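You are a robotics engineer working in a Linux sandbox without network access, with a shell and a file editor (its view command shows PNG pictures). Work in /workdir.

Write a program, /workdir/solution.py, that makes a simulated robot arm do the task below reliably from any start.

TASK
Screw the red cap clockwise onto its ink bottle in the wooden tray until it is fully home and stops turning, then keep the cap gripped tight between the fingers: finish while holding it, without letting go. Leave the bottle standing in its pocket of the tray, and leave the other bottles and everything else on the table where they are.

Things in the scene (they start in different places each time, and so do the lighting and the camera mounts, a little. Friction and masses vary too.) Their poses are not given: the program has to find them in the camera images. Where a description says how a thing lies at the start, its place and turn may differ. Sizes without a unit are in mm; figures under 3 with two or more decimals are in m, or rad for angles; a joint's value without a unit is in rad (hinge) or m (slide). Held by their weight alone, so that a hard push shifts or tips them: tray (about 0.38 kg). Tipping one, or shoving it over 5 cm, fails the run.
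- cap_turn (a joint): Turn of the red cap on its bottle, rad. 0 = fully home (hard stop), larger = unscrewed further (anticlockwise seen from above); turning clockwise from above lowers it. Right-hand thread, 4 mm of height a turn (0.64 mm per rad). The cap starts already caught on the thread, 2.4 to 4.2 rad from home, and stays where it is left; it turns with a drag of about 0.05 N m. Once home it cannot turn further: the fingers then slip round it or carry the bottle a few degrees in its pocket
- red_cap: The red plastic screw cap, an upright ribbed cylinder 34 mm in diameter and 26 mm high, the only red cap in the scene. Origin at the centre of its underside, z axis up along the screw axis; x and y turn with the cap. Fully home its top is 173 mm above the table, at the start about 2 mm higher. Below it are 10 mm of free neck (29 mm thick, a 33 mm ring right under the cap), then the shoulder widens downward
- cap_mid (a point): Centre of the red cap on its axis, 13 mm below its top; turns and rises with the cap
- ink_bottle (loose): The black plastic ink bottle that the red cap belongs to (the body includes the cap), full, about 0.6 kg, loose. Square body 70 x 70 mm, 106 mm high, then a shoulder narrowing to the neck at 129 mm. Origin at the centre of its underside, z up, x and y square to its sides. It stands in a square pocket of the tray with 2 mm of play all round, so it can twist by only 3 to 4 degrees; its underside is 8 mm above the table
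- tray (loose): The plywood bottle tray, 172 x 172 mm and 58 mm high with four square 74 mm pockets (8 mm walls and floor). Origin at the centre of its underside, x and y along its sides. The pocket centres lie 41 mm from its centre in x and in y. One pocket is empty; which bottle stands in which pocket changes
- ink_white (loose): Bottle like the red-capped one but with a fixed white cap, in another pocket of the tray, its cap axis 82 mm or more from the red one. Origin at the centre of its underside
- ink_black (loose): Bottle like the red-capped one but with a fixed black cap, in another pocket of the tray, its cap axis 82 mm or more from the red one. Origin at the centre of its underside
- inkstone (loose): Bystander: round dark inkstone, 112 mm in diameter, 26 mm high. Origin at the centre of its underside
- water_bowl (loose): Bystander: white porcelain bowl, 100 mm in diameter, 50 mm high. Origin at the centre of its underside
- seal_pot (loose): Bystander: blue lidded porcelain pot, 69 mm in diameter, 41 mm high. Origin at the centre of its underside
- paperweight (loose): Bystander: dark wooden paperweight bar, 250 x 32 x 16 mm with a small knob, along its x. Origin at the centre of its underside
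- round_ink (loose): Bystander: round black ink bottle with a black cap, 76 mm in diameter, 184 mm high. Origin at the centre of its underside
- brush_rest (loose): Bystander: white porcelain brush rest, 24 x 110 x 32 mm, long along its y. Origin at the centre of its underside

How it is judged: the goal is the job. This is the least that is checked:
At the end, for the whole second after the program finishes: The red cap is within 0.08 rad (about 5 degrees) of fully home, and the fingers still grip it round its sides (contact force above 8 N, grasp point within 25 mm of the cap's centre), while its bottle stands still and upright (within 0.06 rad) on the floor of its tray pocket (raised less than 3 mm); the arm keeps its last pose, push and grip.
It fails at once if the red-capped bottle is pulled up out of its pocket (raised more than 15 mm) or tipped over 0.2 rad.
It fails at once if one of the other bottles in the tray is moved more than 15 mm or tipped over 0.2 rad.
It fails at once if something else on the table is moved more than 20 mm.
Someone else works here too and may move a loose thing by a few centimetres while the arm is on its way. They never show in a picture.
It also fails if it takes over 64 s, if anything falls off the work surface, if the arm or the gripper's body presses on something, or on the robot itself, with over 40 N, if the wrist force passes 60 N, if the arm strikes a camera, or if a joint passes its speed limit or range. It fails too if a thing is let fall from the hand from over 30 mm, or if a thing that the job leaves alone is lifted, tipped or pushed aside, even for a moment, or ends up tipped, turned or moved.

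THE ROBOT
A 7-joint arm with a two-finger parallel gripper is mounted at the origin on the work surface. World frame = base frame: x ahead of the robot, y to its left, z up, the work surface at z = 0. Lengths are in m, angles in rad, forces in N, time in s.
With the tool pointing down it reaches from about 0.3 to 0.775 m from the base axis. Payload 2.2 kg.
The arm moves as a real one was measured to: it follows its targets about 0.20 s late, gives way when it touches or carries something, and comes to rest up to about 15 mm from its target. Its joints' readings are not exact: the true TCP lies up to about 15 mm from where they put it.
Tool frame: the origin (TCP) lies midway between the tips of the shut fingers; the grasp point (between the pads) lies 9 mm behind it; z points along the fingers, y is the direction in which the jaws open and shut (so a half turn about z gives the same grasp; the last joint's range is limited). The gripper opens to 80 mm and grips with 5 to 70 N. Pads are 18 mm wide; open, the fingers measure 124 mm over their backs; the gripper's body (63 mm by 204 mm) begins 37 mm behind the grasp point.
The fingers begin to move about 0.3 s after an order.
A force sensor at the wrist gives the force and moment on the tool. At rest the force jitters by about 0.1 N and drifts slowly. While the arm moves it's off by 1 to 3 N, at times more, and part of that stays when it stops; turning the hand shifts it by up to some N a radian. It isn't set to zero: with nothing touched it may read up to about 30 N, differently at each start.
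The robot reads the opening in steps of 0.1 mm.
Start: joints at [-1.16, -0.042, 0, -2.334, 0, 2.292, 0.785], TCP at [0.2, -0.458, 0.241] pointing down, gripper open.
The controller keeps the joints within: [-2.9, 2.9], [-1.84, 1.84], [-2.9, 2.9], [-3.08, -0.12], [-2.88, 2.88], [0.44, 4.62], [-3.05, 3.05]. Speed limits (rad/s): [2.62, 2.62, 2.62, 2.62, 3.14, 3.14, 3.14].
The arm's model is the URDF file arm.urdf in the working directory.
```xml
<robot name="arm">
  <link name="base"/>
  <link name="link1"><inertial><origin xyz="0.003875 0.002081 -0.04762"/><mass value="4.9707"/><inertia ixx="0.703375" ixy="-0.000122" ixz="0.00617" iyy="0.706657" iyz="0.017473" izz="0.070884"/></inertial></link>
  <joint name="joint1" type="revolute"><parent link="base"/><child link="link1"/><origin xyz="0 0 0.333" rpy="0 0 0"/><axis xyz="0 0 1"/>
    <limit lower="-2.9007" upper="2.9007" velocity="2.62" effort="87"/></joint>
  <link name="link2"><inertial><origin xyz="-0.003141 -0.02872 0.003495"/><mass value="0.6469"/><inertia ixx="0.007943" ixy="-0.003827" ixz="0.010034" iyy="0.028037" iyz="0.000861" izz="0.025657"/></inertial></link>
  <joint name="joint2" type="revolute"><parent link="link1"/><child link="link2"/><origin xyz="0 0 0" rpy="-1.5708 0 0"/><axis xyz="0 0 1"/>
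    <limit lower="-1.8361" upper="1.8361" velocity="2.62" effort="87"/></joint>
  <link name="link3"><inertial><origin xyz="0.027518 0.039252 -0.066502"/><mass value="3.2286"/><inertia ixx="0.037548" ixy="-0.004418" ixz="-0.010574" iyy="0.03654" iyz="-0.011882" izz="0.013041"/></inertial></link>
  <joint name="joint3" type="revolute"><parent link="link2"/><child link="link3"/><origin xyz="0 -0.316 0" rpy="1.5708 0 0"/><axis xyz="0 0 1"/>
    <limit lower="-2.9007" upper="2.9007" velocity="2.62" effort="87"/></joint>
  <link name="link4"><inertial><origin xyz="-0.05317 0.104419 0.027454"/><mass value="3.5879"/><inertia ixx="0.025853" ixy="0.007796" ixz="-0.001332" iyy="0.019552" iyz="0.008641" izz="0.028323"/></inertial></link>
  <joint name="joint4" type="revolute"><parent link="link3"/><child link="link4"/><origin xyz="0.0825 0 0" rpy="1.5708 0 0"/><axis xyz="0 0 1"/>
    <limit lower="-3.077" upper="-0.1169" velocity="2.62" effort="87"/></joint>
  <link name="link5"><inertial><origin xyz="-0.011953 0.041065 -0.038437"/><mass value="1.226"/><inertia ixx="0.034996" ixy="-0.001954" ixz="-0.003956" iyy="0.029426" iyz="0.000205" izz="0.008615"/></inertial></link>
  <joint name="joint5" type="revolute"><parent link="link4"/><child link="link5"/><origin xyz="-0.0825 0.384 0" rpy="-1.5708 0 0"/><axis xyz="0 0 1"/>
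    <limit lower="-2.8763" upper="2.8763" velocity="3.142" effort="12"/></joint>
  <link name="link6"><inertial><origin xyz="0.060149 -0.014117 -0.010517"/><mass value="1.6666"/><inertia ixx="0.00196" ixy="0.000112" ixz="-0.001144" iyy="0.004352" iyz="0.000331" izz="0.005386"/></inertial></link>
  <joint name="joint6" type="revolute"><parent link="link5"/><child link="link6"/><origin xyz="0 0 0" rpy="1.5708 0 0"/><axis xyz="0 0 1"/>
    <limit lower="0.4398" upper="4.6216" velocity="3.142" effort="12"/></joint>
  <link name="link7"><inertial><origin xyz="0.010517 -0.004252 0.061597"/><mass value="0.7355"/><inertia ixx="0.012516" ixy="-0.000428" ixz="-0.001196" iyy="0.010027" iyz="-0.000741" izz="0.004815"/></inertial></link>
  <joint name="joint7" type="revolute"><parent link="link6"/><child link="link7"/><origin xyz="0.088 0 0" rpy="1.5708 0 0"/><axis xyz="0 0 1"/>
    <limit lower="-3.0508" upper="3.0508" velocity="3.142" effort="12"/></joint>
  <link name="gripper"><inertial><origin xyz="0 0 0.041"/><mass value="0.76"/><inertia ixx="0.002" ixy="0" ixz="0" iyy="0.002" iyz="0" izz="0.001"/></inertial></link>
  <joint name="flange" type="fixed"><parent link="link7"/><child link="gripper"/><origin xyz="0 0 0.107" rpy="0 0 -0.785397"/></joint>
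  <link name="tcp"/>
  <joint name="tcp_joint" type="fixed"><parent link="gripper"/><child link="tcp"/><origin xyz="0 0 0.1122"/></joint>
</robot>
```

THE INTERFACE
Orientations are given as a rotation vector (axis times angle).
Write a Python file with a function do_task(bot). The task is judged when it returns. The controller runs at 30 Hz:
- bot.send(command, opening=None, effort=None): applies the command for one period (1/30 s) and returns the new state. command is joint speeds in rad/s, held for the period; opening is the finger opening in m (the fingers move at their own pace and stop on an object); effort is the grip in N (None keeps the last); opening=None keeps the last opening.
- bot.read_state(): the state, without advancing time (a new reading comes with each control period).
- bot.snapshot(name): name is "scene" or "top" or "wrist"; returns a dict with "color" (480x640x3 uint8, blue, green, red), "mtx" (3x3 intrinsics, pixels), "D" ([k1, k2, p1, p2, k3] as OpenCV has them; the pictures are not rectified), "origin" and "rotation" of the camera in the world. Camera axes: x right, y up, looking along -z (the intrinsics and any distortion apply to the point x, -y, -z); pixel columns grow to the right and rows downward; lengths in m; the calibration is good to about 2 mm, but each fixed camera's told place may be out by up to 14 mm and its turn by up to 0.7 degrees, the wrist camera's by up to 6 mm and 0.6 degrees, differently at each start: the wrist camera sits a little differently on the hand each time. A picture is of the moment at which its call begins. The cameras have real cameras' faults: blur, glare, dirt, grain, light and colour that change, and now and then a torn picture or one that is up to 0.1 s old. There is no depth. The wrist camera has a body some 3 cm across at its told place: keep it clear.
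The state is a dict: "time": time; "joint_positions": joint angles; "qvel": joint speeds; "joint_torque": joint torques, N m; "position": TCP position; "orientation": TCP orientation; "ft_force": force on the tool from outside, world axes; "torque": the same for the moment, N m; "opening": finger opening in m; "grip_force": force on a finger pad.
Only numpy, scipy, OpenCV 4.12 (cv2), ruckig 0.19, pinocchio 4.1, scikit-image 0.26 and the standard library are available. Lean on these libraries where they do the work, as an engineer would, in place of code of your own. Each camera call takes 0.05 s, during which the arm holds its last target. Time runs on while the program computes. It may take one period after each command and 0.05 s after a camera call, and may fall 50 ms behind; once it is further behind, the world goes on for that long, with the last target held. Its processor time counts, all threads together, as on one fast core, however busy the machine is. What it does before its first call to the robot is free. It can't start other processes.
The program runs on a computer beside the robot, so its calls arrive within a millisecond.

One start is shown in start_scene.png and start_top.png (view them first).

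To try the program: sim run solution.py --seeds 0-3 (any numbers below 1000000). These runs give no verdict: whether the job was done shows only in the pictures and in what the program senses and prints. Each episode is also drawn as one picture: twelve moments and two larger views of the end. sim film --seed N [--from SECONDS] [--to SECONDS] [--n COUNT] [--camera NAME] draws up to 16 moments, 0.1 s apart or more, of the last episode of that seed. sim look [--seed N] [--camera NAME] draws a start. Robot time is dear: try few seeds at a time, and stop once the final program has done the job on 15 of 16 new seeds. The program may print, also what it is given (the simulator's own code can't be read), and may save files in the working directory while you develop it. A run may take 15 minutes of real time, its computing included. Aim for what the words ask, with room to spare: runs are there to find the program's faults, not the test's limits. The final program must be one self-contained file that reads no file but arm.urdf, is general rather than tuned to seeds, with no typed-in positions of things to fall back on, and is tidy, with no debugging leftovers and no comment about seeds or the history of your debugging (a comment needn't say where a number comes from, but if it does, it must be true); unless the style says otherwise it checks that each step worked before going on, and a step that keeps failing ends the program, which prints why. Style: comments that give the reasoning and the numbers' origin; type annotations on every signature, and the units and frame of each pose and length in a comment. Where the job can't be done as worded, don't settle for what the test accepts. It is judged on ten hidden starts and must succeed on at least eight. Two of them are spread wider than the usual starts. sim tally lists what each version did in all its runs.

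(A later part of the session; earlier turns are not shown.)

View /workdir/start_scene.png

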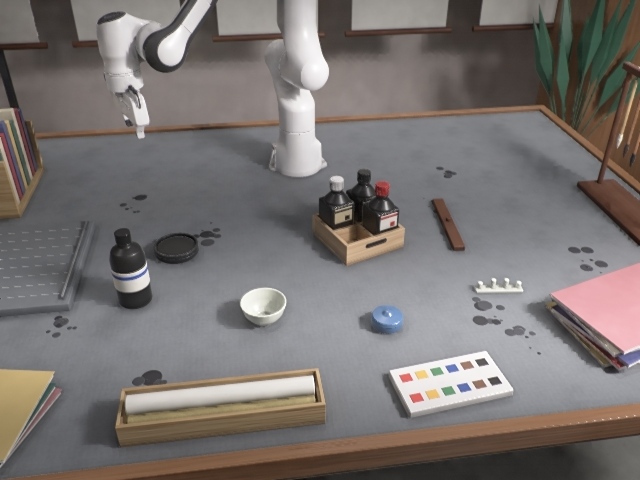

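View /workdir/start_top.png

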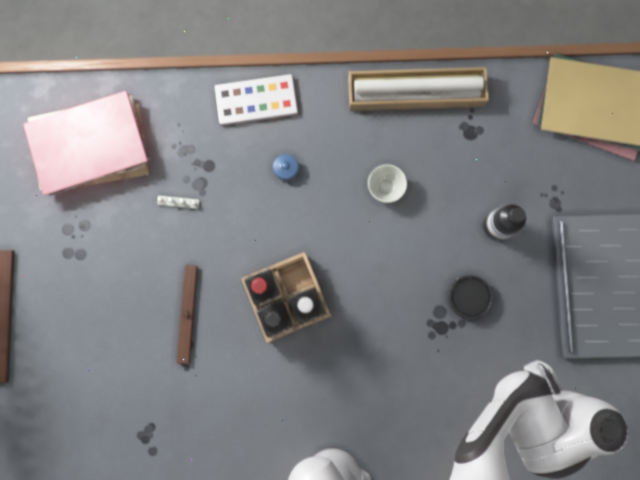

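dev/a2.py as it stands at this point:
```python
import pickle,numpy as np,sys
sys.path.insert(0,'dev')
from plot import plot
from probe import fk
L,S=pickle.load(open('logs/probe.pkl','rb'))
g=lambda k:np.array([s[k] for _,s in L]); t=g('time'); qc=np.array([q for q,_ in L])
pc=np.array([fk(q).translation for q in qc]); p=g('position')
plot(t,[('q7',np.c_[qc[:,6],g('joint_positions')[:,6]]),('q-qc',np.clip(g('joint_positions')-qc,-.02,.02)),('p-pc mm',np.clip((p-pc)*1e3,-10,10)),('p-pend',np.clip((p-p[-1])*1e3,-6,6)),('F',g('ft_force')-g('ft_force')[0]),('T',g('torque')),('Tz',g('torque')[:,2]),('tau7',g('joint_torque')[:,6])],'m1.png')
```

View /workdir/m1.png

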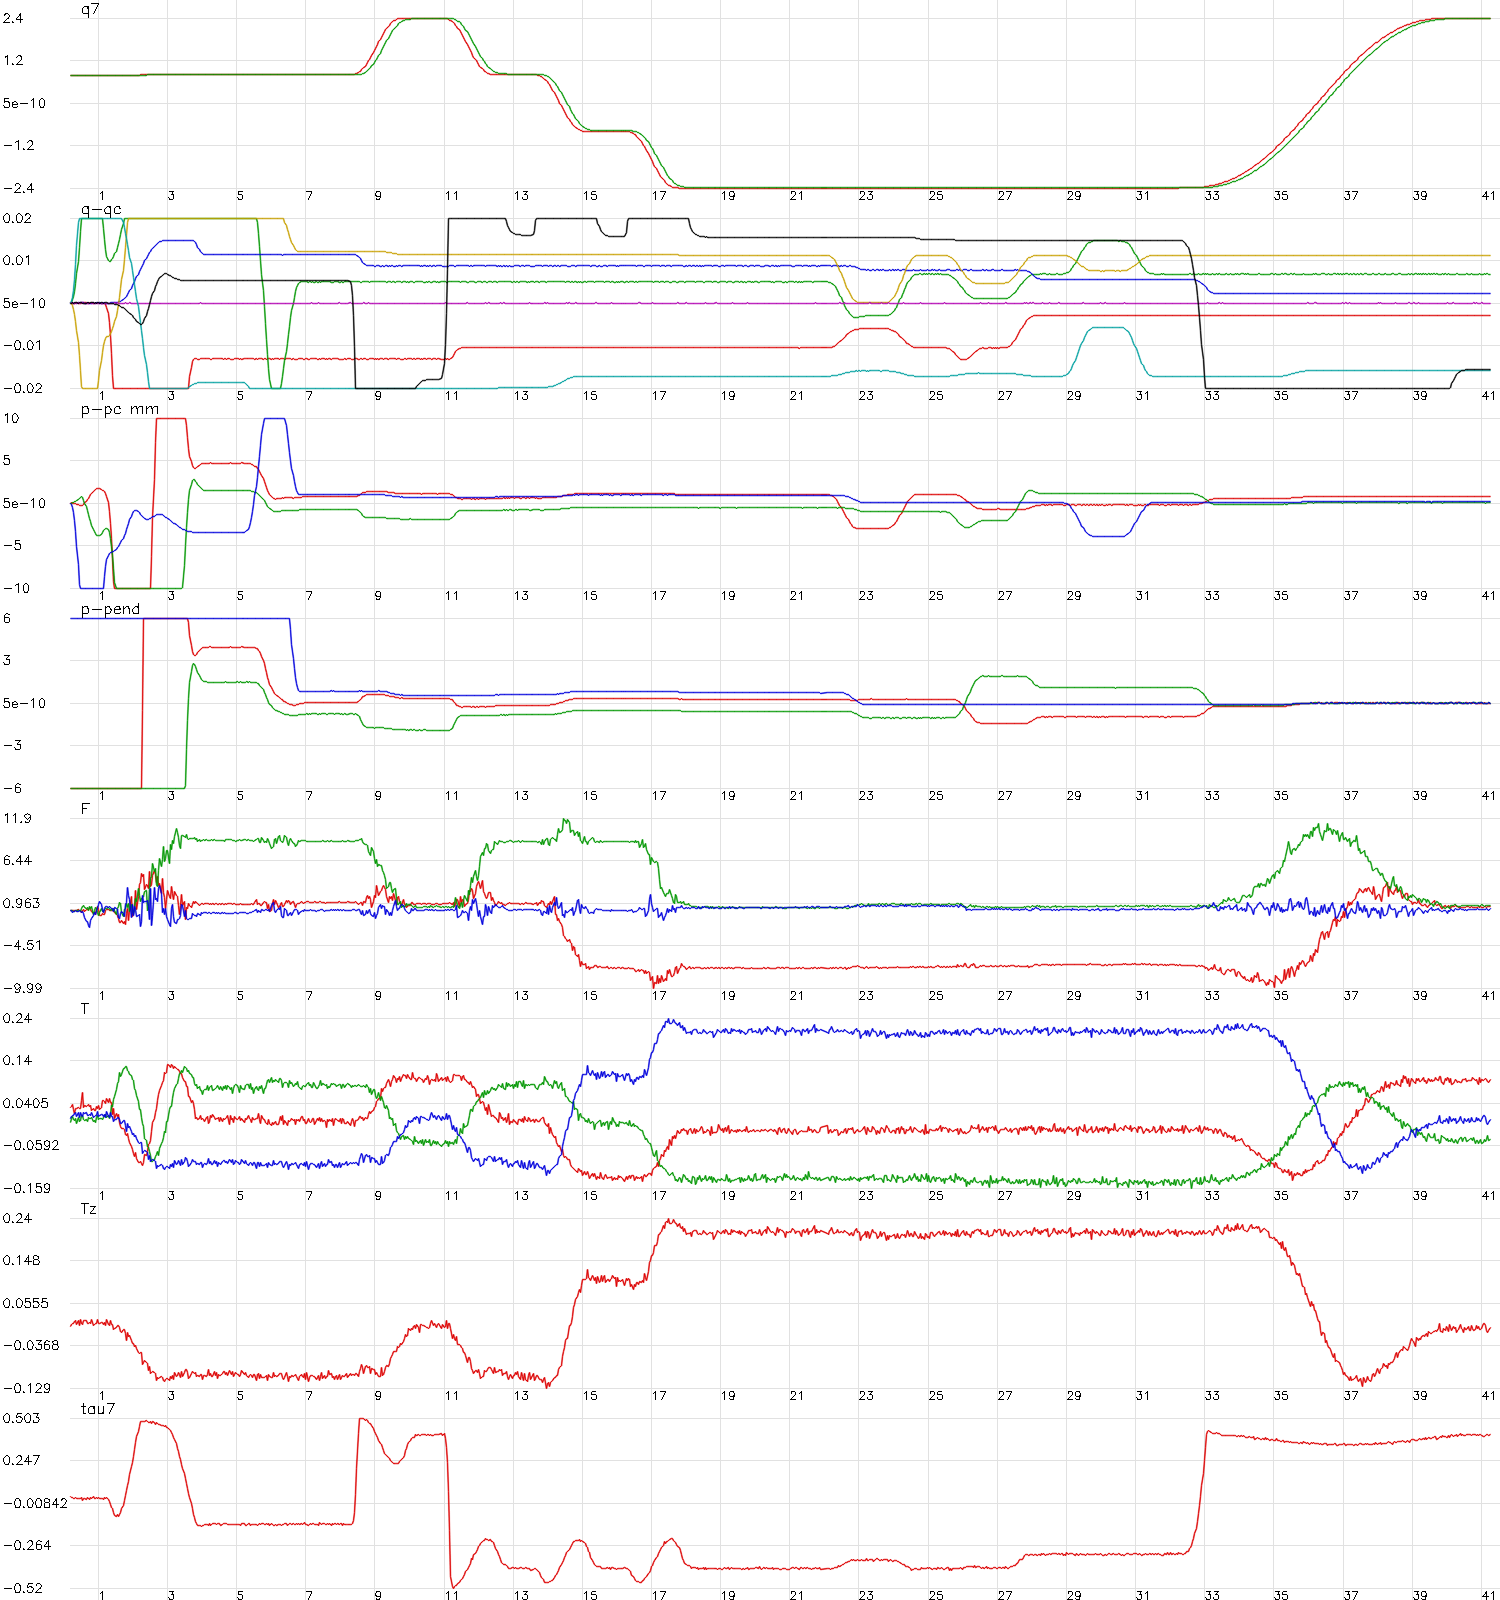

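```bash
cd /workdir; cat > solution.py <<'E'
"""Screw the red cap home on its ink bottle and finish holding it.

1. The fixed cameras find the cap to a centimetre or two.
2. The wrist camera views it from all round, by turning the last joint. That gives the
   cap's place and the camera's true mount, so the hand's axis can be put on the cap's.
3. The fingers take the cap lightly and the last joint turns it in one stroke. The light
   grip is a clutch: at the stop it slips before it can turn the tray.
4. Once the wrist feels that stop, the grip is tightened and held.

Units are m, rad, N, N m and s. "World" is the base frame as the joint readings give it;
the readings' error is common to the hand and the wrist camera, so near the cap it cancels.
"""
from collections import deque
from dataclasses import dataclass
from typing import Any

import cv2
import numpy as np
import pinocchio as pin
import ruckig
from scipy.optimize import least_squares
from scipy.spatial.transform import Rotation

# The robot.
DT = 1 / 30                 # s, control period
LAG_TICKS = 6               # the arm follows 0.2 s late
DOWN = np.array([0.0, 0.0, -1.0])
UP = -DOWN
Q_MIN = np.array([-2.9, -1.84, -2.9, -3.08, -2.88, 0.44, -3.05])
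Q_MAX = np.array([2.9, 1.84, 2.9, -0.12, 2.88, 4.62, 3.05])
TRIM_GAIN = 3.0             # 1/s; with 0.2 s of lag this leaves some 55 degrees of phase margin
TRIM_LIMIT = 0.05           # rad; joint friction leaves errors of up to about 0.02

# The cap. A "cap position" is the centre of its top face, in m, world frame.
CAP_RADIUS = 0.017          # m
CAP_HEIGHT = 0.026          # m
CAP_TOP_Z = 0.175           # m above the table at the start
CAP_BEVEL = 0.001           # m, rounding of the top edge as seen in wrist pictures
THREAD_LEAD = 0.004 / (2 * np.pi)   # m per rad

# Heights of the TCP over the cap's top, m.
LOOK_HEIGHT = 0.10          # the picture covers some 9 cm each way, enough for a shifted tray
SWEEP_HEIGHT = 0.035        # the open fingers swing clear of the neighbouring caps
ENTRY_HEIGHT = 0.012        # about the lowest at which the whole cap is in the picture
GRIP_HEIGHT = -0.020        # the pads lie on the cap, off the ring 26 mm below its top

# The last joint; with the tool pointing down, raising it turns clockwise seen from above.
TWIST_START, TWIST_END = -2.7, 2.8      # rad; a 5.5 rad stroke, where 4.2 are needed at most
TURN_SPEED = 0.5            # rad/s

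ENTRY_OPENING = 0.060       # m; 13 mm clear of the red cap inside and of its neighbours outside
TURN_GRIP = 12.0            # N
HOLD_GRIP = 40.0            # N
TIME_LIMIT = 62.0           # s, 2 s short of what is allowed


class Failure(Exception):
    """A step did not work and cannot be put right."""


# ---------------------------------------------------------------- vision

@dataclass
class Camera:
    """A pinhole camera in OpenCV's axes (x right, y down, z ahead)."""
    mtx: np.ndarray
    dist: np.ndarray
    origin: np.ndarray      # m, world
    axes: np.ndarray        # 3x3, camera to world

    @classmethod
    def of(cls, shot: dict[str, Any]) -> "Camera":
        axes = Rotation.from_rotvec(shot["rotation"]).as_matrix() @ np.diag([1.0, -1.0, -1.0])
        return cls(np.asarray(shot["mtx"], float), np.asarray(shot["D"], float),
                   np.asarray(shot["origin"], float), axes)

    def rectify(self, pixels: np.ndarray) -> np.ndarray:
        """Pixels (n x 2) to undistorted points on the plane at unit depth."""
        return cv2.undistortPoints(np.asarray(pixels, float).reshape(-1, 1, 2),
                                   self.mtx, self.dist).reshape(-1, 2)

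    def point_at_height(self, pixel: np.ndarray, z: float) -> np.ndarray:
        """Where a pixel's ray meets the level z (m, world)."""
        ray = self.axes @ np.append(self.rectify(pixel)[0], 1.0)
        return self.origin + ray * (z - self.origin[2]) / ray[2]


@dataclass
class Blob:
    """A red patch that could be the cap."""
    hull: np.ndarray        # pixels, n x 2
    position: np.ndarray    # cap position if it is the cap; m, world
    size: float             # its area over the area the cap would have there


def red_mask(image: np.ndarray) -> np.ndarray:
    """The cap-red pixels of a BGR picture."""
    smooth = cv2.GaussianBlur(image, (0, 0), 1.0).astype(np.float32)
    # The grey table fills most of each picture, so the median shows the light's colour.
    grey = np.median(smooth[::8, ::8].reshape(-1, 3), axis=0) + 1.0
    blue, green, red = cv2.split(smooth * np.clip(grey.mean() / grey, 0.8, 1.25))
    # Wood has more green than blue, which counts against it; the 20 keeps grain in the
    # shadows from passing as colour.
    redness = (red - green - np.abs(green - blue)) / (red + 20.0)
    return (redness > 0.27).astype(np.uint8)


def cap_outline(cap: np.ndarray, origin: np.ndarray, axes: np.ndarray) -> np.ndarray:
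    """The cap's rims as a camera (origin, axes: world) sees them, on the plane at unit depth."""
    local = (cap + CAP_RIMS - origin) @ axes
    return local[:, :2] / local[:, 2:]


def unit_circle(count: int) -> np.ndarray:
    angles = np.linspace(0.0, 2 * np.pi, count, endpoint=False)
    return np.column_stack([np.cos(angles), np.sin(angles)])


# m, world axes, from the cap position: the two edges of the bevel and the lower rim.
CAP_RIMS = np.vstack([np.column_stack([radius * unit_circle(48), np.full(48, -depth)])
                      for radius, depth in ((CAP_RADIUS - CAP_BEVEL, 0.0),
                                            (CAP_RADIUS, CAP_BEVEL),
                                            (CAP_RADIUS, CAP_HEIGHT))])
DIRECTIONS = unit_circle(32)    # in the picture; an outline is measured by its reach along each


def red_blobs(image: np.ndarray, camera: Camera, cap_z: float, speck: int) -> list[Blob]:
    """Red patches of about the size of a cap whose top is at cap_z (m, world), best first.

    Red marks narrower than speck pixels (the label's print) are wiped off beforehand.
    """
    kernel = cv2.getStructuringElement(cv2.MORPH_ELLIPSE, (speck, speck))
    mask = cv2.morphologyEx(red_mask(image), cv2.MORPH_OPEN, kernel)
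    blobs = []
    for contour in cv2.findContours(mask, cv2.RETR_EXTERNAL, cv2.CHAIN_APPROX_SIMPLE)[0]:
        hull = cv2.convexHull(contour)      # the hull bridges glare and dirt on the cap
        moments = cv2.moments(hull)
        if moments["m00"] < 20:
            continue
        centre = np.array([moments["m10"], moments["m01"]]) / moments["m00"]
        position = camera.point_at_height(centre, cap_z - CAP_HEIGHT / 2) + UP * CAP_HEIGHT / 2
        if (position - camera.origin) @ camera.axes[:, 2] < 2 * CAP_HEIGHT:
            continue
        outline = cap_outline(position, camera.origin, camera.axes) * camera.mtx[0, 0]
        size = moments["m00"] / cv2.contourArea(cv2.convexHull(outline.astype(np.float32)))
        if 0.4 < size < 1.7:
            blobs.append(Blob(hull.reshape(-1, 2).astype(float), position, size))
    return sorted(blobs, key=lambda blob: abs(np.log(blob.size)))


def find_cap(bot: Any) -> np.ndarray:
    """Rough cap position (m, world) from the fixed cameras."""
    lone = []
    for _ in range(4):
        seen = []
        for name in ("top", "scene"):
            shot = bot.snapshot(name)
            blobs = red_blobs(shot["color"], Camera.of(shot), CAP_TOP_Z, 3)
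            seen.append([b for b in blobs if 0.25 < np.hypot(*b.position[:2]) < 0.8])
        # Only a thing at the cap's height lands on the same spot from both cameras; a flat
        # red thing is put some 25 cm apart. Their mounts' errors account for up to 7 cm.
        pairs = [(float(np.linalg.norm(a.position - b.position)), a)
                 for a in seen[0] for b in seen[1]]
        if pairs:
            gap, blob = min(pairs, key=lambda pair: pair[0])
            if gap < 0.08:
                return blob.position
        lone = seen[0] or seen[1] or lone
    if not lone:
        raise Failure("neither fixed camera sees the red cap")
    return lone[0].position     # hidden from one camera; the wrist camera will confirm it


@dataclass
class View:
    """The cap's outline in one wrist picture."""
    camera: Camera          # as told
    directions: np.ndarray  # those of DIRECTIONS in which the picture's edge does not cut it
    reach: np.ndarray       # extent along each of them, on the plane at unit depth
    guess: np.ndarray       # rough cap position; m, world

    def misfit(self, cap: np.ndarray, mount: np.ndarray) -> np.ndarray:
        """Pixels between the outline seen and that of a cap at cap (m, world).

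        mount is the camera's error in its own axes: shift (m), then rotation vector (rad).
        """
        origin = self.camera.origin + self.camera.axes @ mount[:3]
        axes = self.camera.axes @ pin.exp3(mount[3:])
        reach = (cap_outline(cap, origin, axes) @ self.directions.T).max(axis=0)
        return (reach - self.reach) * self.camera.mtx[0, 0]


def view_of(shot: dict[str, Any], expected: np.ndarray) -> View | None:
    """The cap in a wrist picture, if it is there; expected is its position (m, world)."""
    camera = Camera.of(shot)
    blobs = red_blobs(shot["color"], camera, expected[2], 9)
    blobs = [b for b in blobs if np.linalg.norm(b.position - expected) < 0.12]
    if not blobs:
        return None
    hull = blobs[0].hull
    reach = camera.rectify(hull) @ DIRECTIONS.T
    extreme = hull[reach.argmax(axis=0)]
    corner = np.array(shot["color"].shape[1::-1])
    inside = np.all((extreme > 2) & (extreme < corner - 3), axis=1)
    if inside.sum() < len(DIRECTIONS) // 2:
        return None
    return View(camera, DIRECTIONS[inside], reach.max(axis=0)[inside], blobs[0].position)


def locate(view: View, mount: np.ndarray, z: float, z_doubt: float) -> tuple[np.ndarray, float]:
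    """Cap position (m, world) from one view, given its height z +- z_doubt (m), and the
    mean misfit in pixels."""
    fit = least_squares(lambda cap: np.append(view.misfit(cap, mount), (cap[2] - z) / z_doubt),
                        view.guess, loss="soft_l1", x_scale=0.001, max_nfev=30)
    return fit.x, float(np.abs(fit.fun[:-1]).mean())


def calibrate(views: list[View], cap: np.ndarray) -> tuple[np.ndarray, np.ndarray, float]:
    """Cap position (m, world), camera mount error and the worst view's mean misfit (pixels).

    A mount error turns with the hand while the cap stays put, so views from all round tell
    the two apart. Only the error along the hand's axis stays unknown (6 mm at most).
    """
    doubt = np.array([0.003] * 3 + [0.005] * 3)     # half the stated bounds; m, rad

    def residuals(x: np.ndarray) -> np.ndarray:
        return np.concatenate([v.misfit(x[:3], x[3:]) for v in views] + [3 * x[3:] / doubt])

    x = least_squares(residuals, np.append(cap, np.zeros(6)), loss="soft_l1",
                      x_scale=0.001, max_nfev=30).x
    return x[:3], x[3:], max(float(np.abs(v.misfit(x[:3], x[3:])).mean()) for v in views)


# ---------------------------------------------------------------- motion

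class Arm:
    """Moves the arm with the tool pointing down.

    Joint friction stops the arm several mm short of a target, so an integrator (the trim)
    adds to the command until the readings match the reference.
    """

    def __init__(self, bot: Any) -> None:
        self.model = pin.buildModelFromUrdf("arm.urdf")
        self.data = self.model.createData()
        self.tcp = self.model.getFrameId("tcp")
        self.bot = bot
        self.state = bot.read_state()
        self.reference = np.array(self.state["joint_positions"], float)
        self.command = self.reference.copy()
        self.trim = np.zeros(7)
        self.past = deque([self.reference] * LAG_TICKS, maxlen=LAG_TICKS)

    @property
    def position(self) -> np.ndarray:
        """TCP; m, world."""
        return np.asarray(self.state["position"])

    @property
    def twist(self) -> float:
        """The last joint's angle."""
        return float(self.state["joint_positions"][6])

    def solve(self, position: np.ndarray, twist: float) -> np.ndarray:
        """Joints that put the TCP at position (m, world), pointing down."""
        q = self.reference.copy()
        q[2], q[6] = 0.0, twist
        free = [0, 1, 3, 4, 5]      # the elbow stays upright; the hand's turn is given
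        for _ in range(60):
            jacobian = pin.computeFrameJacobian(self.model, self.data, q, self.tcp,
                                                pin.LOCAL_WORLD_ALIGNED)
            pose = pin.updateFramePlacement(self.model, self.data, self.tcp)
            error = np.append(position - pose.translation, np.cross(pose.rotation[:, 2], DOWN)[:2])
            if np.abs(error).max() < 1e-5:
                if np.all((q > Q_MIN + 0.05) & (q < Q_MAX - 0.05)):
                    return q
                break
            change = np.linalg.lstsq(jacobian[:5, free], error, rcond=1e-3)[0]
            q[free] += change * min(1.0, 0.2 / np.abs(change).max())
        raise Failure(f"{np.round(position, 3)} is out of reach")

    def step(self, reference: np.ndarray, trim: bool = True, **grip: float) -> None:
        """Follow the joint reference for one period."""
        if self.state["time"] > TIME_LIMIT:
            raise Failure("out of time")
        if trim:
            # Compared with the reference of 0.2 s ago, so that plain lag is not integrated.
            # The last joint is left out: it must be free to stall on the cap's stop.
            error = self.past[0] - self.state["joint_positions"]
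            self.trim[:6] = np.clip(self.trim + TRIM_GAIN * DT * error, -TRIM_LIMIT, TRIM_LIMIT)[:6]
        self.reference = reference
        self.past.append(reference)
        command = reference + self.trim
        self.state = self.bot.send((command - self.command) / DT, **grip)
        self.command = command

    def hold(self, duration: float, trim: bool = True, **grip: float) -> None:
        for _ in range(round(duration / DT)):
            self.step(self.reference, trim, **grip)

    def path(self, position: np.ndarray, twist: float, speed: float) -> list[np.ndarray]:
        """Joint references, one a period, to a TCP position (m, world); speed in rad/s."""
        plan = ruckig.InputParameter(7)
        plan.current_position = self.reference.tolist()
        plan.target_position = self.solve(position, twist).tolist()
        limits = np.array([speed] * 6 + [2.0])      # the last joint may do 3.14 rad/s
        plan.max_velocity = limits.tolist()
        plan.max_acceleration = (3 * limits).tolist()
        plan.max_jerk = (20 * limits).tolist()
        plan.synchronization = ruckig.Synchronization.Phase
        trajectory = ruckig.Trajectory(7)
        ruckig.Ruckig(7).calculate(plan, trajectory)
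        times = np.arange(DT, trajectory.duration + DT, DT)
        return [np.array(trajectory.at_time(min(t, trajectory.duration))[0]) for t in times]

    def move(self, position: np.ndarray, twist: float, speed: float) -> None:
        """Move to a TCP position (m, world) and wait for the lag to run out."""
        for q in self.path(position, twist, speed):
            self.step(q, trim=speed < 0.5)      # at speed the lag is too unsure to trim by
        self.hold(0.4)

    def settle(self, position: np.ndarray, patience: float = 2.0) -> None:
        """Let the trim bring the TCP within 0.5 mm of position (m, world), sideways."""
        close = 0
        for _ in range(round(patience / DT)):
            close = close + 1 if np.linalg.norm((self.position - position)[:2]) < 0.0005 else 0
            if close > LAG_TICKS:
                return
            self.step(self.reference)


# ---------------------------------------------------------------- the job

class Job:
    def __init__(self, bot: Any) -> None:
        self.bot = bot
        self.arm = Arm(bot)
        self.cap = np.zeros(3)      # cap position; m, world
        self.mount = np.zeros(6)    # wrist camera's error, see View.misfit

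    def report(self, text: str) -> None:
        print(f"{self.arm.state['time']:5.1f} s  {text}")

    def look(self, z_doubt: float) -> tuple[View, np.ndarray] | None:
        """A wrist view of the cap and the position (m, world) it gives, the arm at rest.

        A torn or stale picture is told by its not agreeing with another one.
        """
        found = []
        for _ in range(5):
            view = view_of(self.bot.snapshot("wrist"), self.cap)
            if view is not None:
                cap, misfit = locate(view, self.mount, self.cap[2], z_doubt)
                if misfit < 3.0:
                    for other in found:
                        if np.linalg.norm((cap - other)[:2]) < 0.001:
                            return view, (cap + other) / 2
                    found.append(cap)
            self.arm.hold(2 * DT, trim=False)
        return None

    def approach(self) -> None:
        """Bring the hand high over the cap and find the cap with the wrist camera."""
        for _ in range(3):
            self.cap = find_cap(self.bot)
            self.rise()
            self.arm.move(self.cap + UP * LOOK_HEIGHT, -TWIST_START, 1.0)
            seen = self.look(0.003)
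            if seen is not None:
                self.cap = seen[1]
                self.report(f"cap found at {np.round(self.cap, 4)}")
                return
        raise Failure("the wrist camera does not see the red cap")

    def rise(self) -> None:
        """Go straight up to the height at which the hand clears everything."""
        above = np.append(self.arm.position[:2], self.cap[2] + LOOK_HEIGHT)
        for q in self.arm.path(above, self.arm.reference[6], 0.6):
            self.arm.step(q, trim=False)

    def survey(self) -> bool:
        """View the cap from all round while winding the hand back for the stroke."""
        views = []
        for twist in np.linspace(-TWIST_START, TWIST_START, 5):
            self.arm.move(self.cap + UP * SWEEP_HEIGHT, twist, 0.4)
            seen = self.look(0.003)
            if seen is not None:
                views.append(seen[0])
        if len(views) < 4:
            self.report("too few good views of the cap")
            return False
        cap, mount, misfit = calibrate(views, self.cap)
        self.report(f"cap at {np.round(cap, 4)}, camera off by {np.round(mount * 1000, 1)}, "
                    f"misfit {misfit:.2f} px")
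        if misfit > 3.0:        # 1 mm: the views disagree, the tray was moved meanwhile
            return False
        self.cap, self.mount = cap, mount
        return True

    def centre(self, height: float) -> bool:
        """Put the hand's axis on the cap's, with the TCP height (m) over the cap's top."""
        for _ in range(4):
            target = self.cap + UP * height
            self.arm.move(target, TWIST_START, 0.15)
            self.arm.settle(target)
            seen = self.look(0.0002)
            if seen is None:
                return False
            self.cap[:2] = seen[1][:2]
            offset = (self.cap - self.arm.position)[:2]
            self.report(f"{height * 1000:.0f} mm over the cap, off its axis by {np.round(offset * 1000, 1)} mm")
            if np.linalg.norm(offset) < 0.001:
                return True
        return False

    def run(self) -> None:
        self.approach()
        self.survey()
        arm = self.arm
        arm.hold(DT, opening=ENTRY_OPENING)
        assert self.centre(ENTRY_HEIGHT)
        target = self.cap + UP * GRIP_HEIGHT
        arm.move(target, TWIST_START, 0.1)
        arm.settle(target)
        print(self.look(0.0002) and self.look(0.0002)[1] - arm.position)
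        arm.hold(1.5, opening=0.0, effort=TURN_GRIP)
        self.bot.snapshot("wrist")
        twist = TWIST_START
        while twist < TWIST_START + 4.8:
            twist += TURN_SPEED * DT
            arm.step(arm.solve(target + DOWN * THREAD_LEAD * (twist - TWIST_START), twist))
        arm.hold(0.5, trim=False)
        self.bot.snapshot("wrist")
        arm.hold(1.0, trim=False, effort=HOLD_GRIP)
        self.bot.snapshot("wrist")


def do_task(bot: Any) -> None:
    try:
        Job(bot).run()
    except Failure as failure:
        print(f"stopped: {failure}")
E
cat > dev/t1.py <<'E'
import pickle,sys,time,glob; sys.path.insert(0,'.')
from solution import *
import solution
np.set_printoptions(precision=4,suppress=True,linewidth=160)
L,S=pickle.load(open('logs/probe.pkl','rb'))
for n,t,st,im in S:
    if n!='wrist': print(n,t,[(b.position,round(b.size,2)) for b in red_blobs(im['color'],Camera.of(im),.175,3)])
c=np.array([.388,.2277,.175]); V=[];ims=[]
for n,t,st,im in S:
    if n=='wrist' and t!='start':
        t0=time.time(); v=view_of(im,c); t1=time.time(); print(t,locate(v,np.zeros(6),.175,.003),t1-t0,time.time()-t1)
        if t!='shut': V.append(v)
        o=im['color'].copy(); cv2.drawContours(o,cv2.findContours(red_mask(im['color']),cv2.RETR_LIST,1)[0],-1,(0,255,0)); ims.append(o[130:410,180:460])
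t0=time.time();cap,m,e=calibrate(V[1:],c);print(cap,m,e,time.time()-t0)
for v in V: print(locate(v,m,cap[2],.01), np.round(v.misfit(cap,m),1)[::2])
cv2.imwrite('m1.png',cv2.resize(np.vstack([np.hstack(ims[:4]),np.hstack(ims[4:8])]),None,fx=1.6,fy=1.6))
E
python3 dev/t1.py
```

View /workdir/m1.png

```text
scene start [(array([0.4194, 0.2142, 0.175 ]), 0.93)]
top start [(array([0.3874, 0.2423, 0.175 ]), 1.2)]
top e []
scene e [(array([0.42  , 0.2137, 0.175 ]), 0.9)]
hi (array([0.4053, 0.2241, 0.1864]), 0.577271984346228) 0.007756233215332031 0.0036988258361816406
lo (array([0.4033, 0.2241, 0.1834]), 0.6391757649297005) 0.008193731307983398 0.0035436153411865234
lo2.4 (array([0.4069, 0.2271, 0.1809]), 0.6439834025428295) 0.00834345817565918 0.003252744674682617
lo0.8 (array([0.4033, 0.2241, 0.1833]), 0.6297627757708697) 0.007329463958740234 0.0025703907012939453
lo-0.8 (array([0.4059, 0.2192, 0.1826]), 0.48553308040908055) 0.0076334476470947266 0.0026388168334960938
lo-2.4 (array([0.4125, 0.2245, 0.1769]), 2.9341501588108514) 0.007994413375854492 0.001934051513671875
shut (array([0.4141, 0.2244, 0.1739]), 3.497065872891472) 0.007749319076538086 0.0027282238006591797
60 (array([0.4118, 0.2238, 0.1788]), 1.8572708251706072) 0.008571863174438477 0.0025148391723632812
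[0.4065 0.2231 0.181 ] [ 0.0022 -0.003  -0.0003  0.0009 -0.0001 -0.0003] 3.585291442767949 0.014723539352416992
(array([0.4092, 0.2237, 0.1858]), 0.5809513102405512) [-4.6 -2.8 -1.6 -0.1  1.   2.1  2.2  1.3  0.7 -0.2 -0.8 -1.4 -2.  -3.5 -5.  -6.1]
(array([0.4071, 0.2237, 0.1827]), 0.6388682096180436) [-1.   0.1 -0.1 -0.7 -0.1 -0.6 -0.4 -1.  -2.4 -1.9 -1.5 -0.4  0.2 -0.2 -1.5 -3. ]
(array([0.4064, 0.2233, 0.1802]), 0.6402105595554726) [-1.1 -0.   1.5  1.2  2.1  1.4  1.6  1.2  1.4 -1.7 -0.5 -0.2 -0.3  0.8  0.1 -0.2]
(array([0.4071, 0.2237, 0.1825]), 0.6325394868241123) [-1.   0.2  0.1 -0.2 -0.5 -0.8 -0.5 -0.4 -2.  -2.  -0.8 -0.2 -0.1 -0.4 -1.9 -2.9]
(array([0.4062, 0.223 , 0.1818]), 0.47887558867530305) [-1.4  0.5 -0.2 -1.5 -1.1 -1.8 -1.3 -0.6 -2.  -0.7 -0.2  0.4  1.4  1.4  0.9  0.6]
(array([0.4086, 0.2247, 0.1763]), 2.935063160727843) [-1.8 -0.9  0.2  0.3  3.3 11.4 20.5  8.6  1.2 -0.1  0.3  1.5  1.9  0.6  1.6  2.8]
(array([0.4079, 0.224 , 0.1782]), 1.8535224495396507) [-1.8 -0.9 -0.5  0.3  2.3  7.4  9.2  2.4  0.2 -0.1  0.3  1.5  1.9  0.5  1.6  2.8]
```

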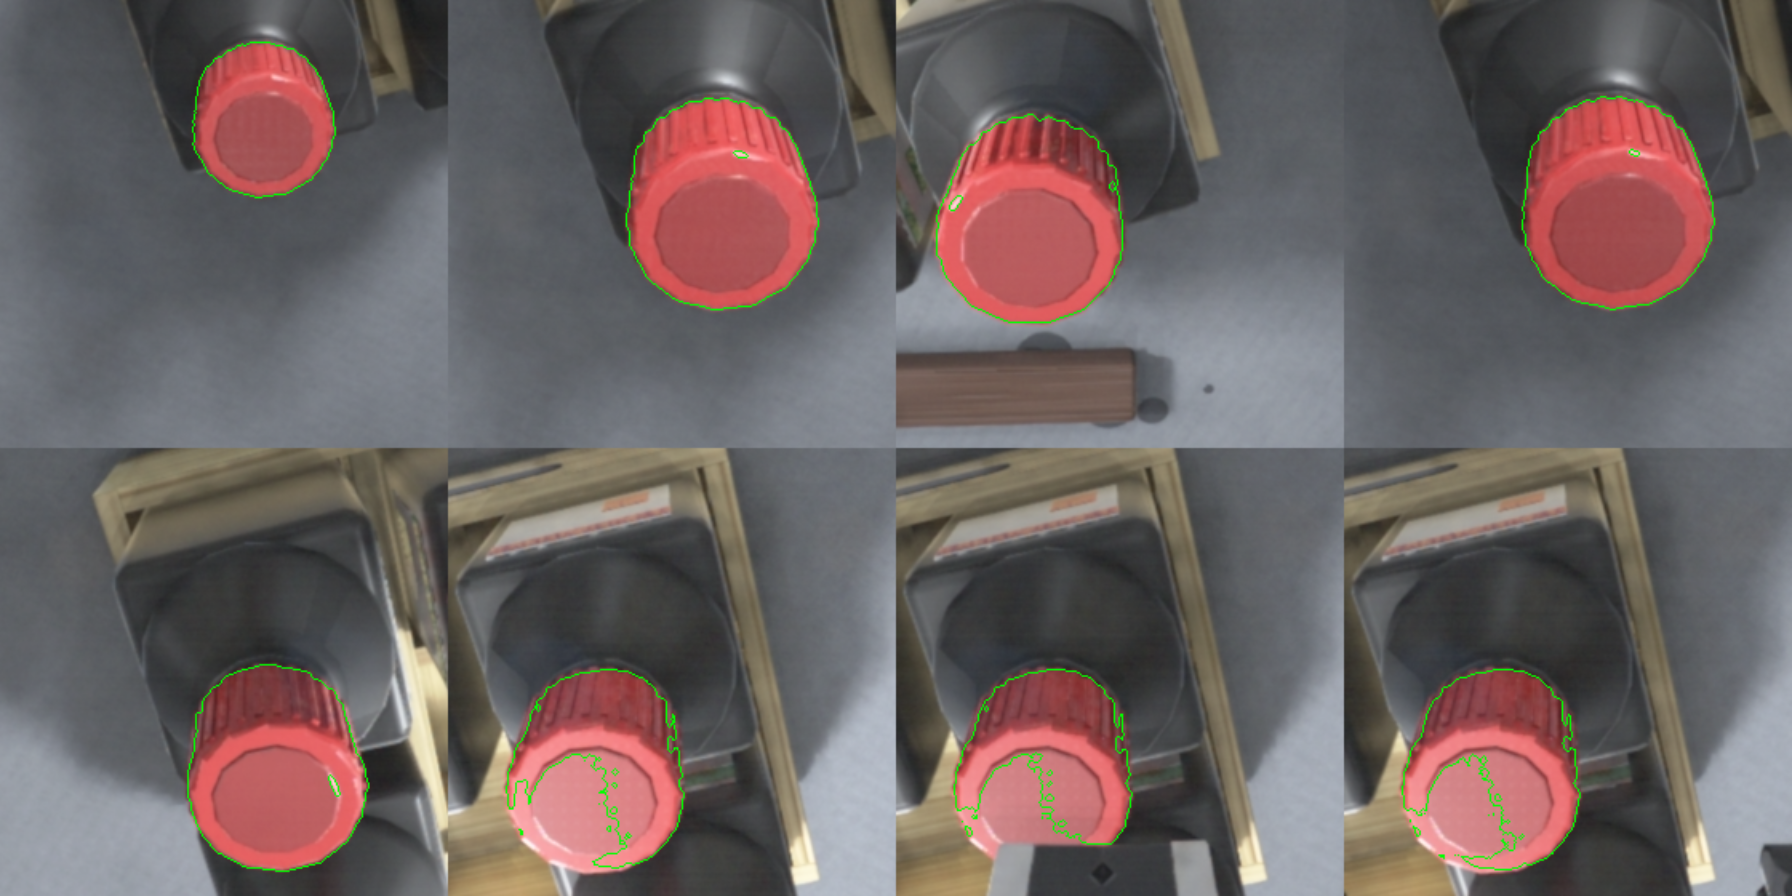

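```bash
cd /workdir; cat > dev/ed1.py <<'E'
s=open('solution.py').read()
a=s.index('def red_mask'); b=s.index('def cap_outline')
s=s[:a]+'''def redness(image: np.ndarray) -> tuple[np.ndarray, np.ndarray]:
    """A BGR picture's excess of red in grey levels, and the mask of its cap-red pixels."""
    smooth = cv2.GaussianBlur(image.astype(np.float32), (0, 0), 1.0)
    # The grey table fills most of each picture, so the median shows the light's colour.
    grey = np.median(smooth[::8, ::8].reshape(-1, 3), axis=0) + 1.0
    blue, green, red = cv2.split(smooth * np.clip(grey.mean() / grey, 0.85, 1.2))
    excess = np.maximum(red - green - np.abs(green - blue), 0.0)    # wood's yellow counts against it
    # In shade the cap is told by its saturation (the 20 keeps grain out). Glare adds
    # white, which lowers the saturation but leaves the excess.
    return excess, (excess > np.minimum(0.27 * (red + 20.0), 45.0)).astype(np.uint8)


'''+s[b:]
s=s.replace("DIRECTIONS = unit_circle(32)    # in the picture; an outline is measured by its reach along each","DIRECTIONS = unit_circle(72)    # in the picture")
s=s.replace("def red_blobs(image: np.ndarray,","def red_blobs(mask: np.ndarray,").replace("cv2.morphologyEx(red_mask(image),","cv2.morphologyEx(mask,")
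s=s.replace('red_blobs(shot["color"], Camera.of(shot)','red_blobs(redness(shot["color"])[1], Camera.of(shot)')
s=s.replace("    hull: np.ndarray        # pixels, n x 2\n","    centre: np.ndarray      # pixels\n    radius: float           # pixels, of a disc of the cap's area there\n")
s=s.replace('''        size = moments["m00"] / cv2.contourArea(cv2.convexHull(outline.astype(np.float32)))
''','''        area = cv2.contourArea(cv2.convexHull(outline.astype(np.float32)))
        size = moments["m00"] / area
''').replace("Blob(hull.reshape(-1, 2).astype(float), position, size)","Blob(centre, np.sqrt(area / np.pi), position, size)")
a=s.index('    directions: np.ndarray  #'); b=s.index('    guess: np.ndarray')
s=s[:a]+"    edge: np.ndarray        # points of the outline, on the plane at unit depth\n"+s[b:]
a=s.index('        reach = (cap_outline'); b=s.index('def locate')
s=s[:a]+'''        # The outline is convex: a point lies outside it by the most it overreaches in any direction.
        reach = (cap_outline(cap, origin, axes) @ DIRECTIONS.T).max(axis=0)
        return (self.edge @ DIRECTIONS.T - reach).max(axis=1) * self.camera.mtx[0, 0]


def trace_edge(excess: np.ndarray, blob: Blob) -> np.ndarray:
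    """Pixels (n x 2) at which the red ends, on rays from the blob's centre."""
    radii = np.arange(0.5 * blob.radius, 1.6 * blob.radius)
    rays = (blob.centre + DIRECTIONS[:, None, :] * radii[None, :, None]).astype(np.float32)
    profiles = cv2.remap(excess, rays, None, cv2.INTER_LINEAR, borderMode=cv2.BORDER_REPLICATE)
    half = 4        # pixels, half the width of a blurred edge
    points = []
    for direction, profile in zip(DIRECTIONS, profiles):
        # Red outside counts double, so that the step from lit top to shaded side loses.
        step = profile[:-2 * half] - 2 * profile[2 * half:]
        start = int(step.argmax())
        if step[start] < 15:
            continue
        # The middle of the fall does not shift with blur or brightness.
        fall = np.maximum(-np.diff(profile[start:start + 2 * half + 1]), 0.0) ** 2
        radius = radii[start] + 0.5 + np.average(np.arange(2 * half), weights=fall)
        points.append(blob.centre + direction * radius)
    return np.reshape(points, (-1, 2))


def view_of(shot: dict[str, Any], expected: np.ndarray) -> View | None:
    """The cap in a wrist picture, if it is there; expected is its position (m, world)."""
    camera = Camera.of(shot)
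    excess, mask = redness(shot["color"])
    for blob in red_blobs(mask, camera, expected[2], 9):
        edge = trace_edge(excess, blob)
        if np.linalg.norm(blob.position - expected) < 0.12 and len(edge) > len(DIRECTIONS) / 2:
            return View(camera, camera.rectify(edge), blob.position)
    return None


'''+s[b:]
s=s.replace('loss="soft_l1"','loss="cauchy"')
s=s.replace("float(np.abs(fit.fun[:-1]).mean())","float(np.median(np.abs(fit.fun[:-1])))").replace("float(np.abs(v.misfit(x[:3], x[3:])).mean())","float(np.median(np.abs(v.misfit(x[:3], x[3:]))))").replace("mean misfit","median misfit")
open('solution.py','w').write(s)
E
python3 dev/ed1.py
cat > dev/t1.py <<'E'
import pickle,sys,time,glob; sys.path.insert(0,'.')
from solution import *
import solution
np.set_printoptions(precision=4,suppress=True,linewidth=160)
L,S=pickle.load(open('logs/probe.pkl','rb'))
c=np.array([.388,.2277,.175]); V=[];ims=[]
for n,t,st,im in S:
    if n=='wrist' and t!='start':
        t0=time.time(); v=view_of(im,c); t1=time.time(); print(t,locate(v,np.zeros(6),.175,.003),t1-t0,time.time()-t1)
        if t!='shut': V.append(v)
        o=im['color'].copy()
        for p in v.edge*490.5+[316.42,217.2]: o[int(p[1]+.5),int(p[0]+.5)]=(0,255,0)
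        ims.append(o[130:410,180:460])
t0=time.time();cap,m,e=calibrate(V[1:],c);print(cap,m,e,time.time()-t0)
for v in V: print(locate(v,m,cap[2],.01), np.round(v.misfit(cap,m),1)[::4])
def rims(r,rt,b,h): solution.CAP_RIMS=np.vstack([np.column_stack([a*unit_circle(48),np.full(48,-d)]) for a,d in((rt,0),(r,b),(r,h))])
def f(x):
    rims(x[9],x[10],x[11],x[12]); return np.concatenate([v.misfit(x[:3],x[3:9]) for v in V]+[x[3:9]/.001,[(x[12]-.026)/.0003]])
r=least_squares(f,np.r_[cap,m,.017,.016,.001,.026],loss='cauchy',x_scale=.001); print(r.x*1000,np.median(np.abs(r.fun)))
cv2.imwrite('m1.png',cv2.resize(np.vstack([np.hstack(ims[:4]),np.hstack(ims[4:8])]),None,fx=1.6,fy=1.6))
E
python3 dev/t1.py
```

View /workdir/m1.png

```text
hi (array([0.4042, 0.223 , 0.1823]), 0.4175644658475697) 0.018602371215820312 0.006719112396240234
lo (array([0.4027, 0.2235, 0.1816]), 0.5950169512539936) 0.01575446128845215 0.005743503570556641
lo2.4 (array([0.4069, 0.227 , 0.1809]), 0.4664943902102977) 0.015996932983398438 0.005094289779663086
lo0.8 (array([0.4027, 0.2235, 0.1816]), 0.6860787811205852) 0.015883445739746094 0.005109071731567383
lo-0.8 (array([0.4061, 0.2189, 0.1814]), 0.5958093933911512) 0.01103353500366211 0.0032694339752197266
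lo-2.4 (array([0.4109, 0.223 , 0.1811]), 0.5826759260774659) 0.012120723724365234 0.004440784454345703
shut (array([0.411 , 0.223 , 0.1808]), 0.7761099111251784) 0.017436742782592773 0.006176948547363281
60 (array([0.4109, 0.223 , 0.181 ]), 0.555444001355831) 0.018895864486694336 0.01163625717163086
[0.4064 0.223  0.18  ] [ 0.002  -0.     -0.      0.0213  0.002   0.0003] 0.6411538585985344 0.09908246994018555
(array([0.4093, 0.2232, 0.1816]), 0.3499231141521685) [ 5.   3.1  0.4 -2.  -3.8 -4.8 -5.1 -4.7 -2.3 -2.  -1.8  1.   2.   3.6  4.7  5.8  6.2  6.1]
(array([0.4067, 0.2232, 0.1807]), 0.6101000132551113) [ 1.   0.2 -0.4 -0.2 -0.1 -0.2  0.2 -0.1 -0.3  0.1  0.6 -0.4 -1.  -1.  -1.   0.5  2.6  1.6]
(array([0.4064, 0.223 , 0.1799]), 0.4963058061874889) [-0.8  0.3  0.3  0.4  0.3  0.  -0.2 -0.8 -0.   0.2  1.4  3.2  0.9  0.4  0.1 -0.1 -0.2  0.8]
(array([0.4066, 0.2232, 0.1807]), 0.6241846329946352) [ 0.9  0.4 -0.3 -0.2 -0.3 -0.3  0.2 -0.1 -0.5  1.5  1.7 -0.1 -0.8 -0.9 -0.7  0.8  2.6  1.5]
(array([0.4064, 0.2229, 0.1798]), 0.5857781053314393) [ 1.5 -0.6 -0.9 -0.5 -0.3 -0.4 -0.4 -0.4  0.1  1.6  1.5 -0.1 -0.1 -0.3 -0.7 -0.1  1.9  0.4]
(array([0.4068, 0.2232, 0.1794]), 0.5656214578122414) [ 1.5  0.1 -0.1  0.3 -0.  -0.1  0.  -0.3 -0.6  0.9  0.6  1.9  0.1 -0.9 -1.3 -1.  -1.9  0.1]
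(array([0.4068, 0.2232, 0.1794]), 0.529079448444733) [ 1.5  0.  -0.3  0.2 -0.1 -0.1  0.1 -0.1 -0.6  1.   0.5  1.9  0.2 -1.  -1.3 -1.3 -1.3  0.3]
[406.3771 222.9452 182.0562   5.2417  -3.5918  -0.0166  -8.6012 -19.1604   0.0426  17.2129  16.3978   2.5778  23.0252] 0.4903036216267841
```

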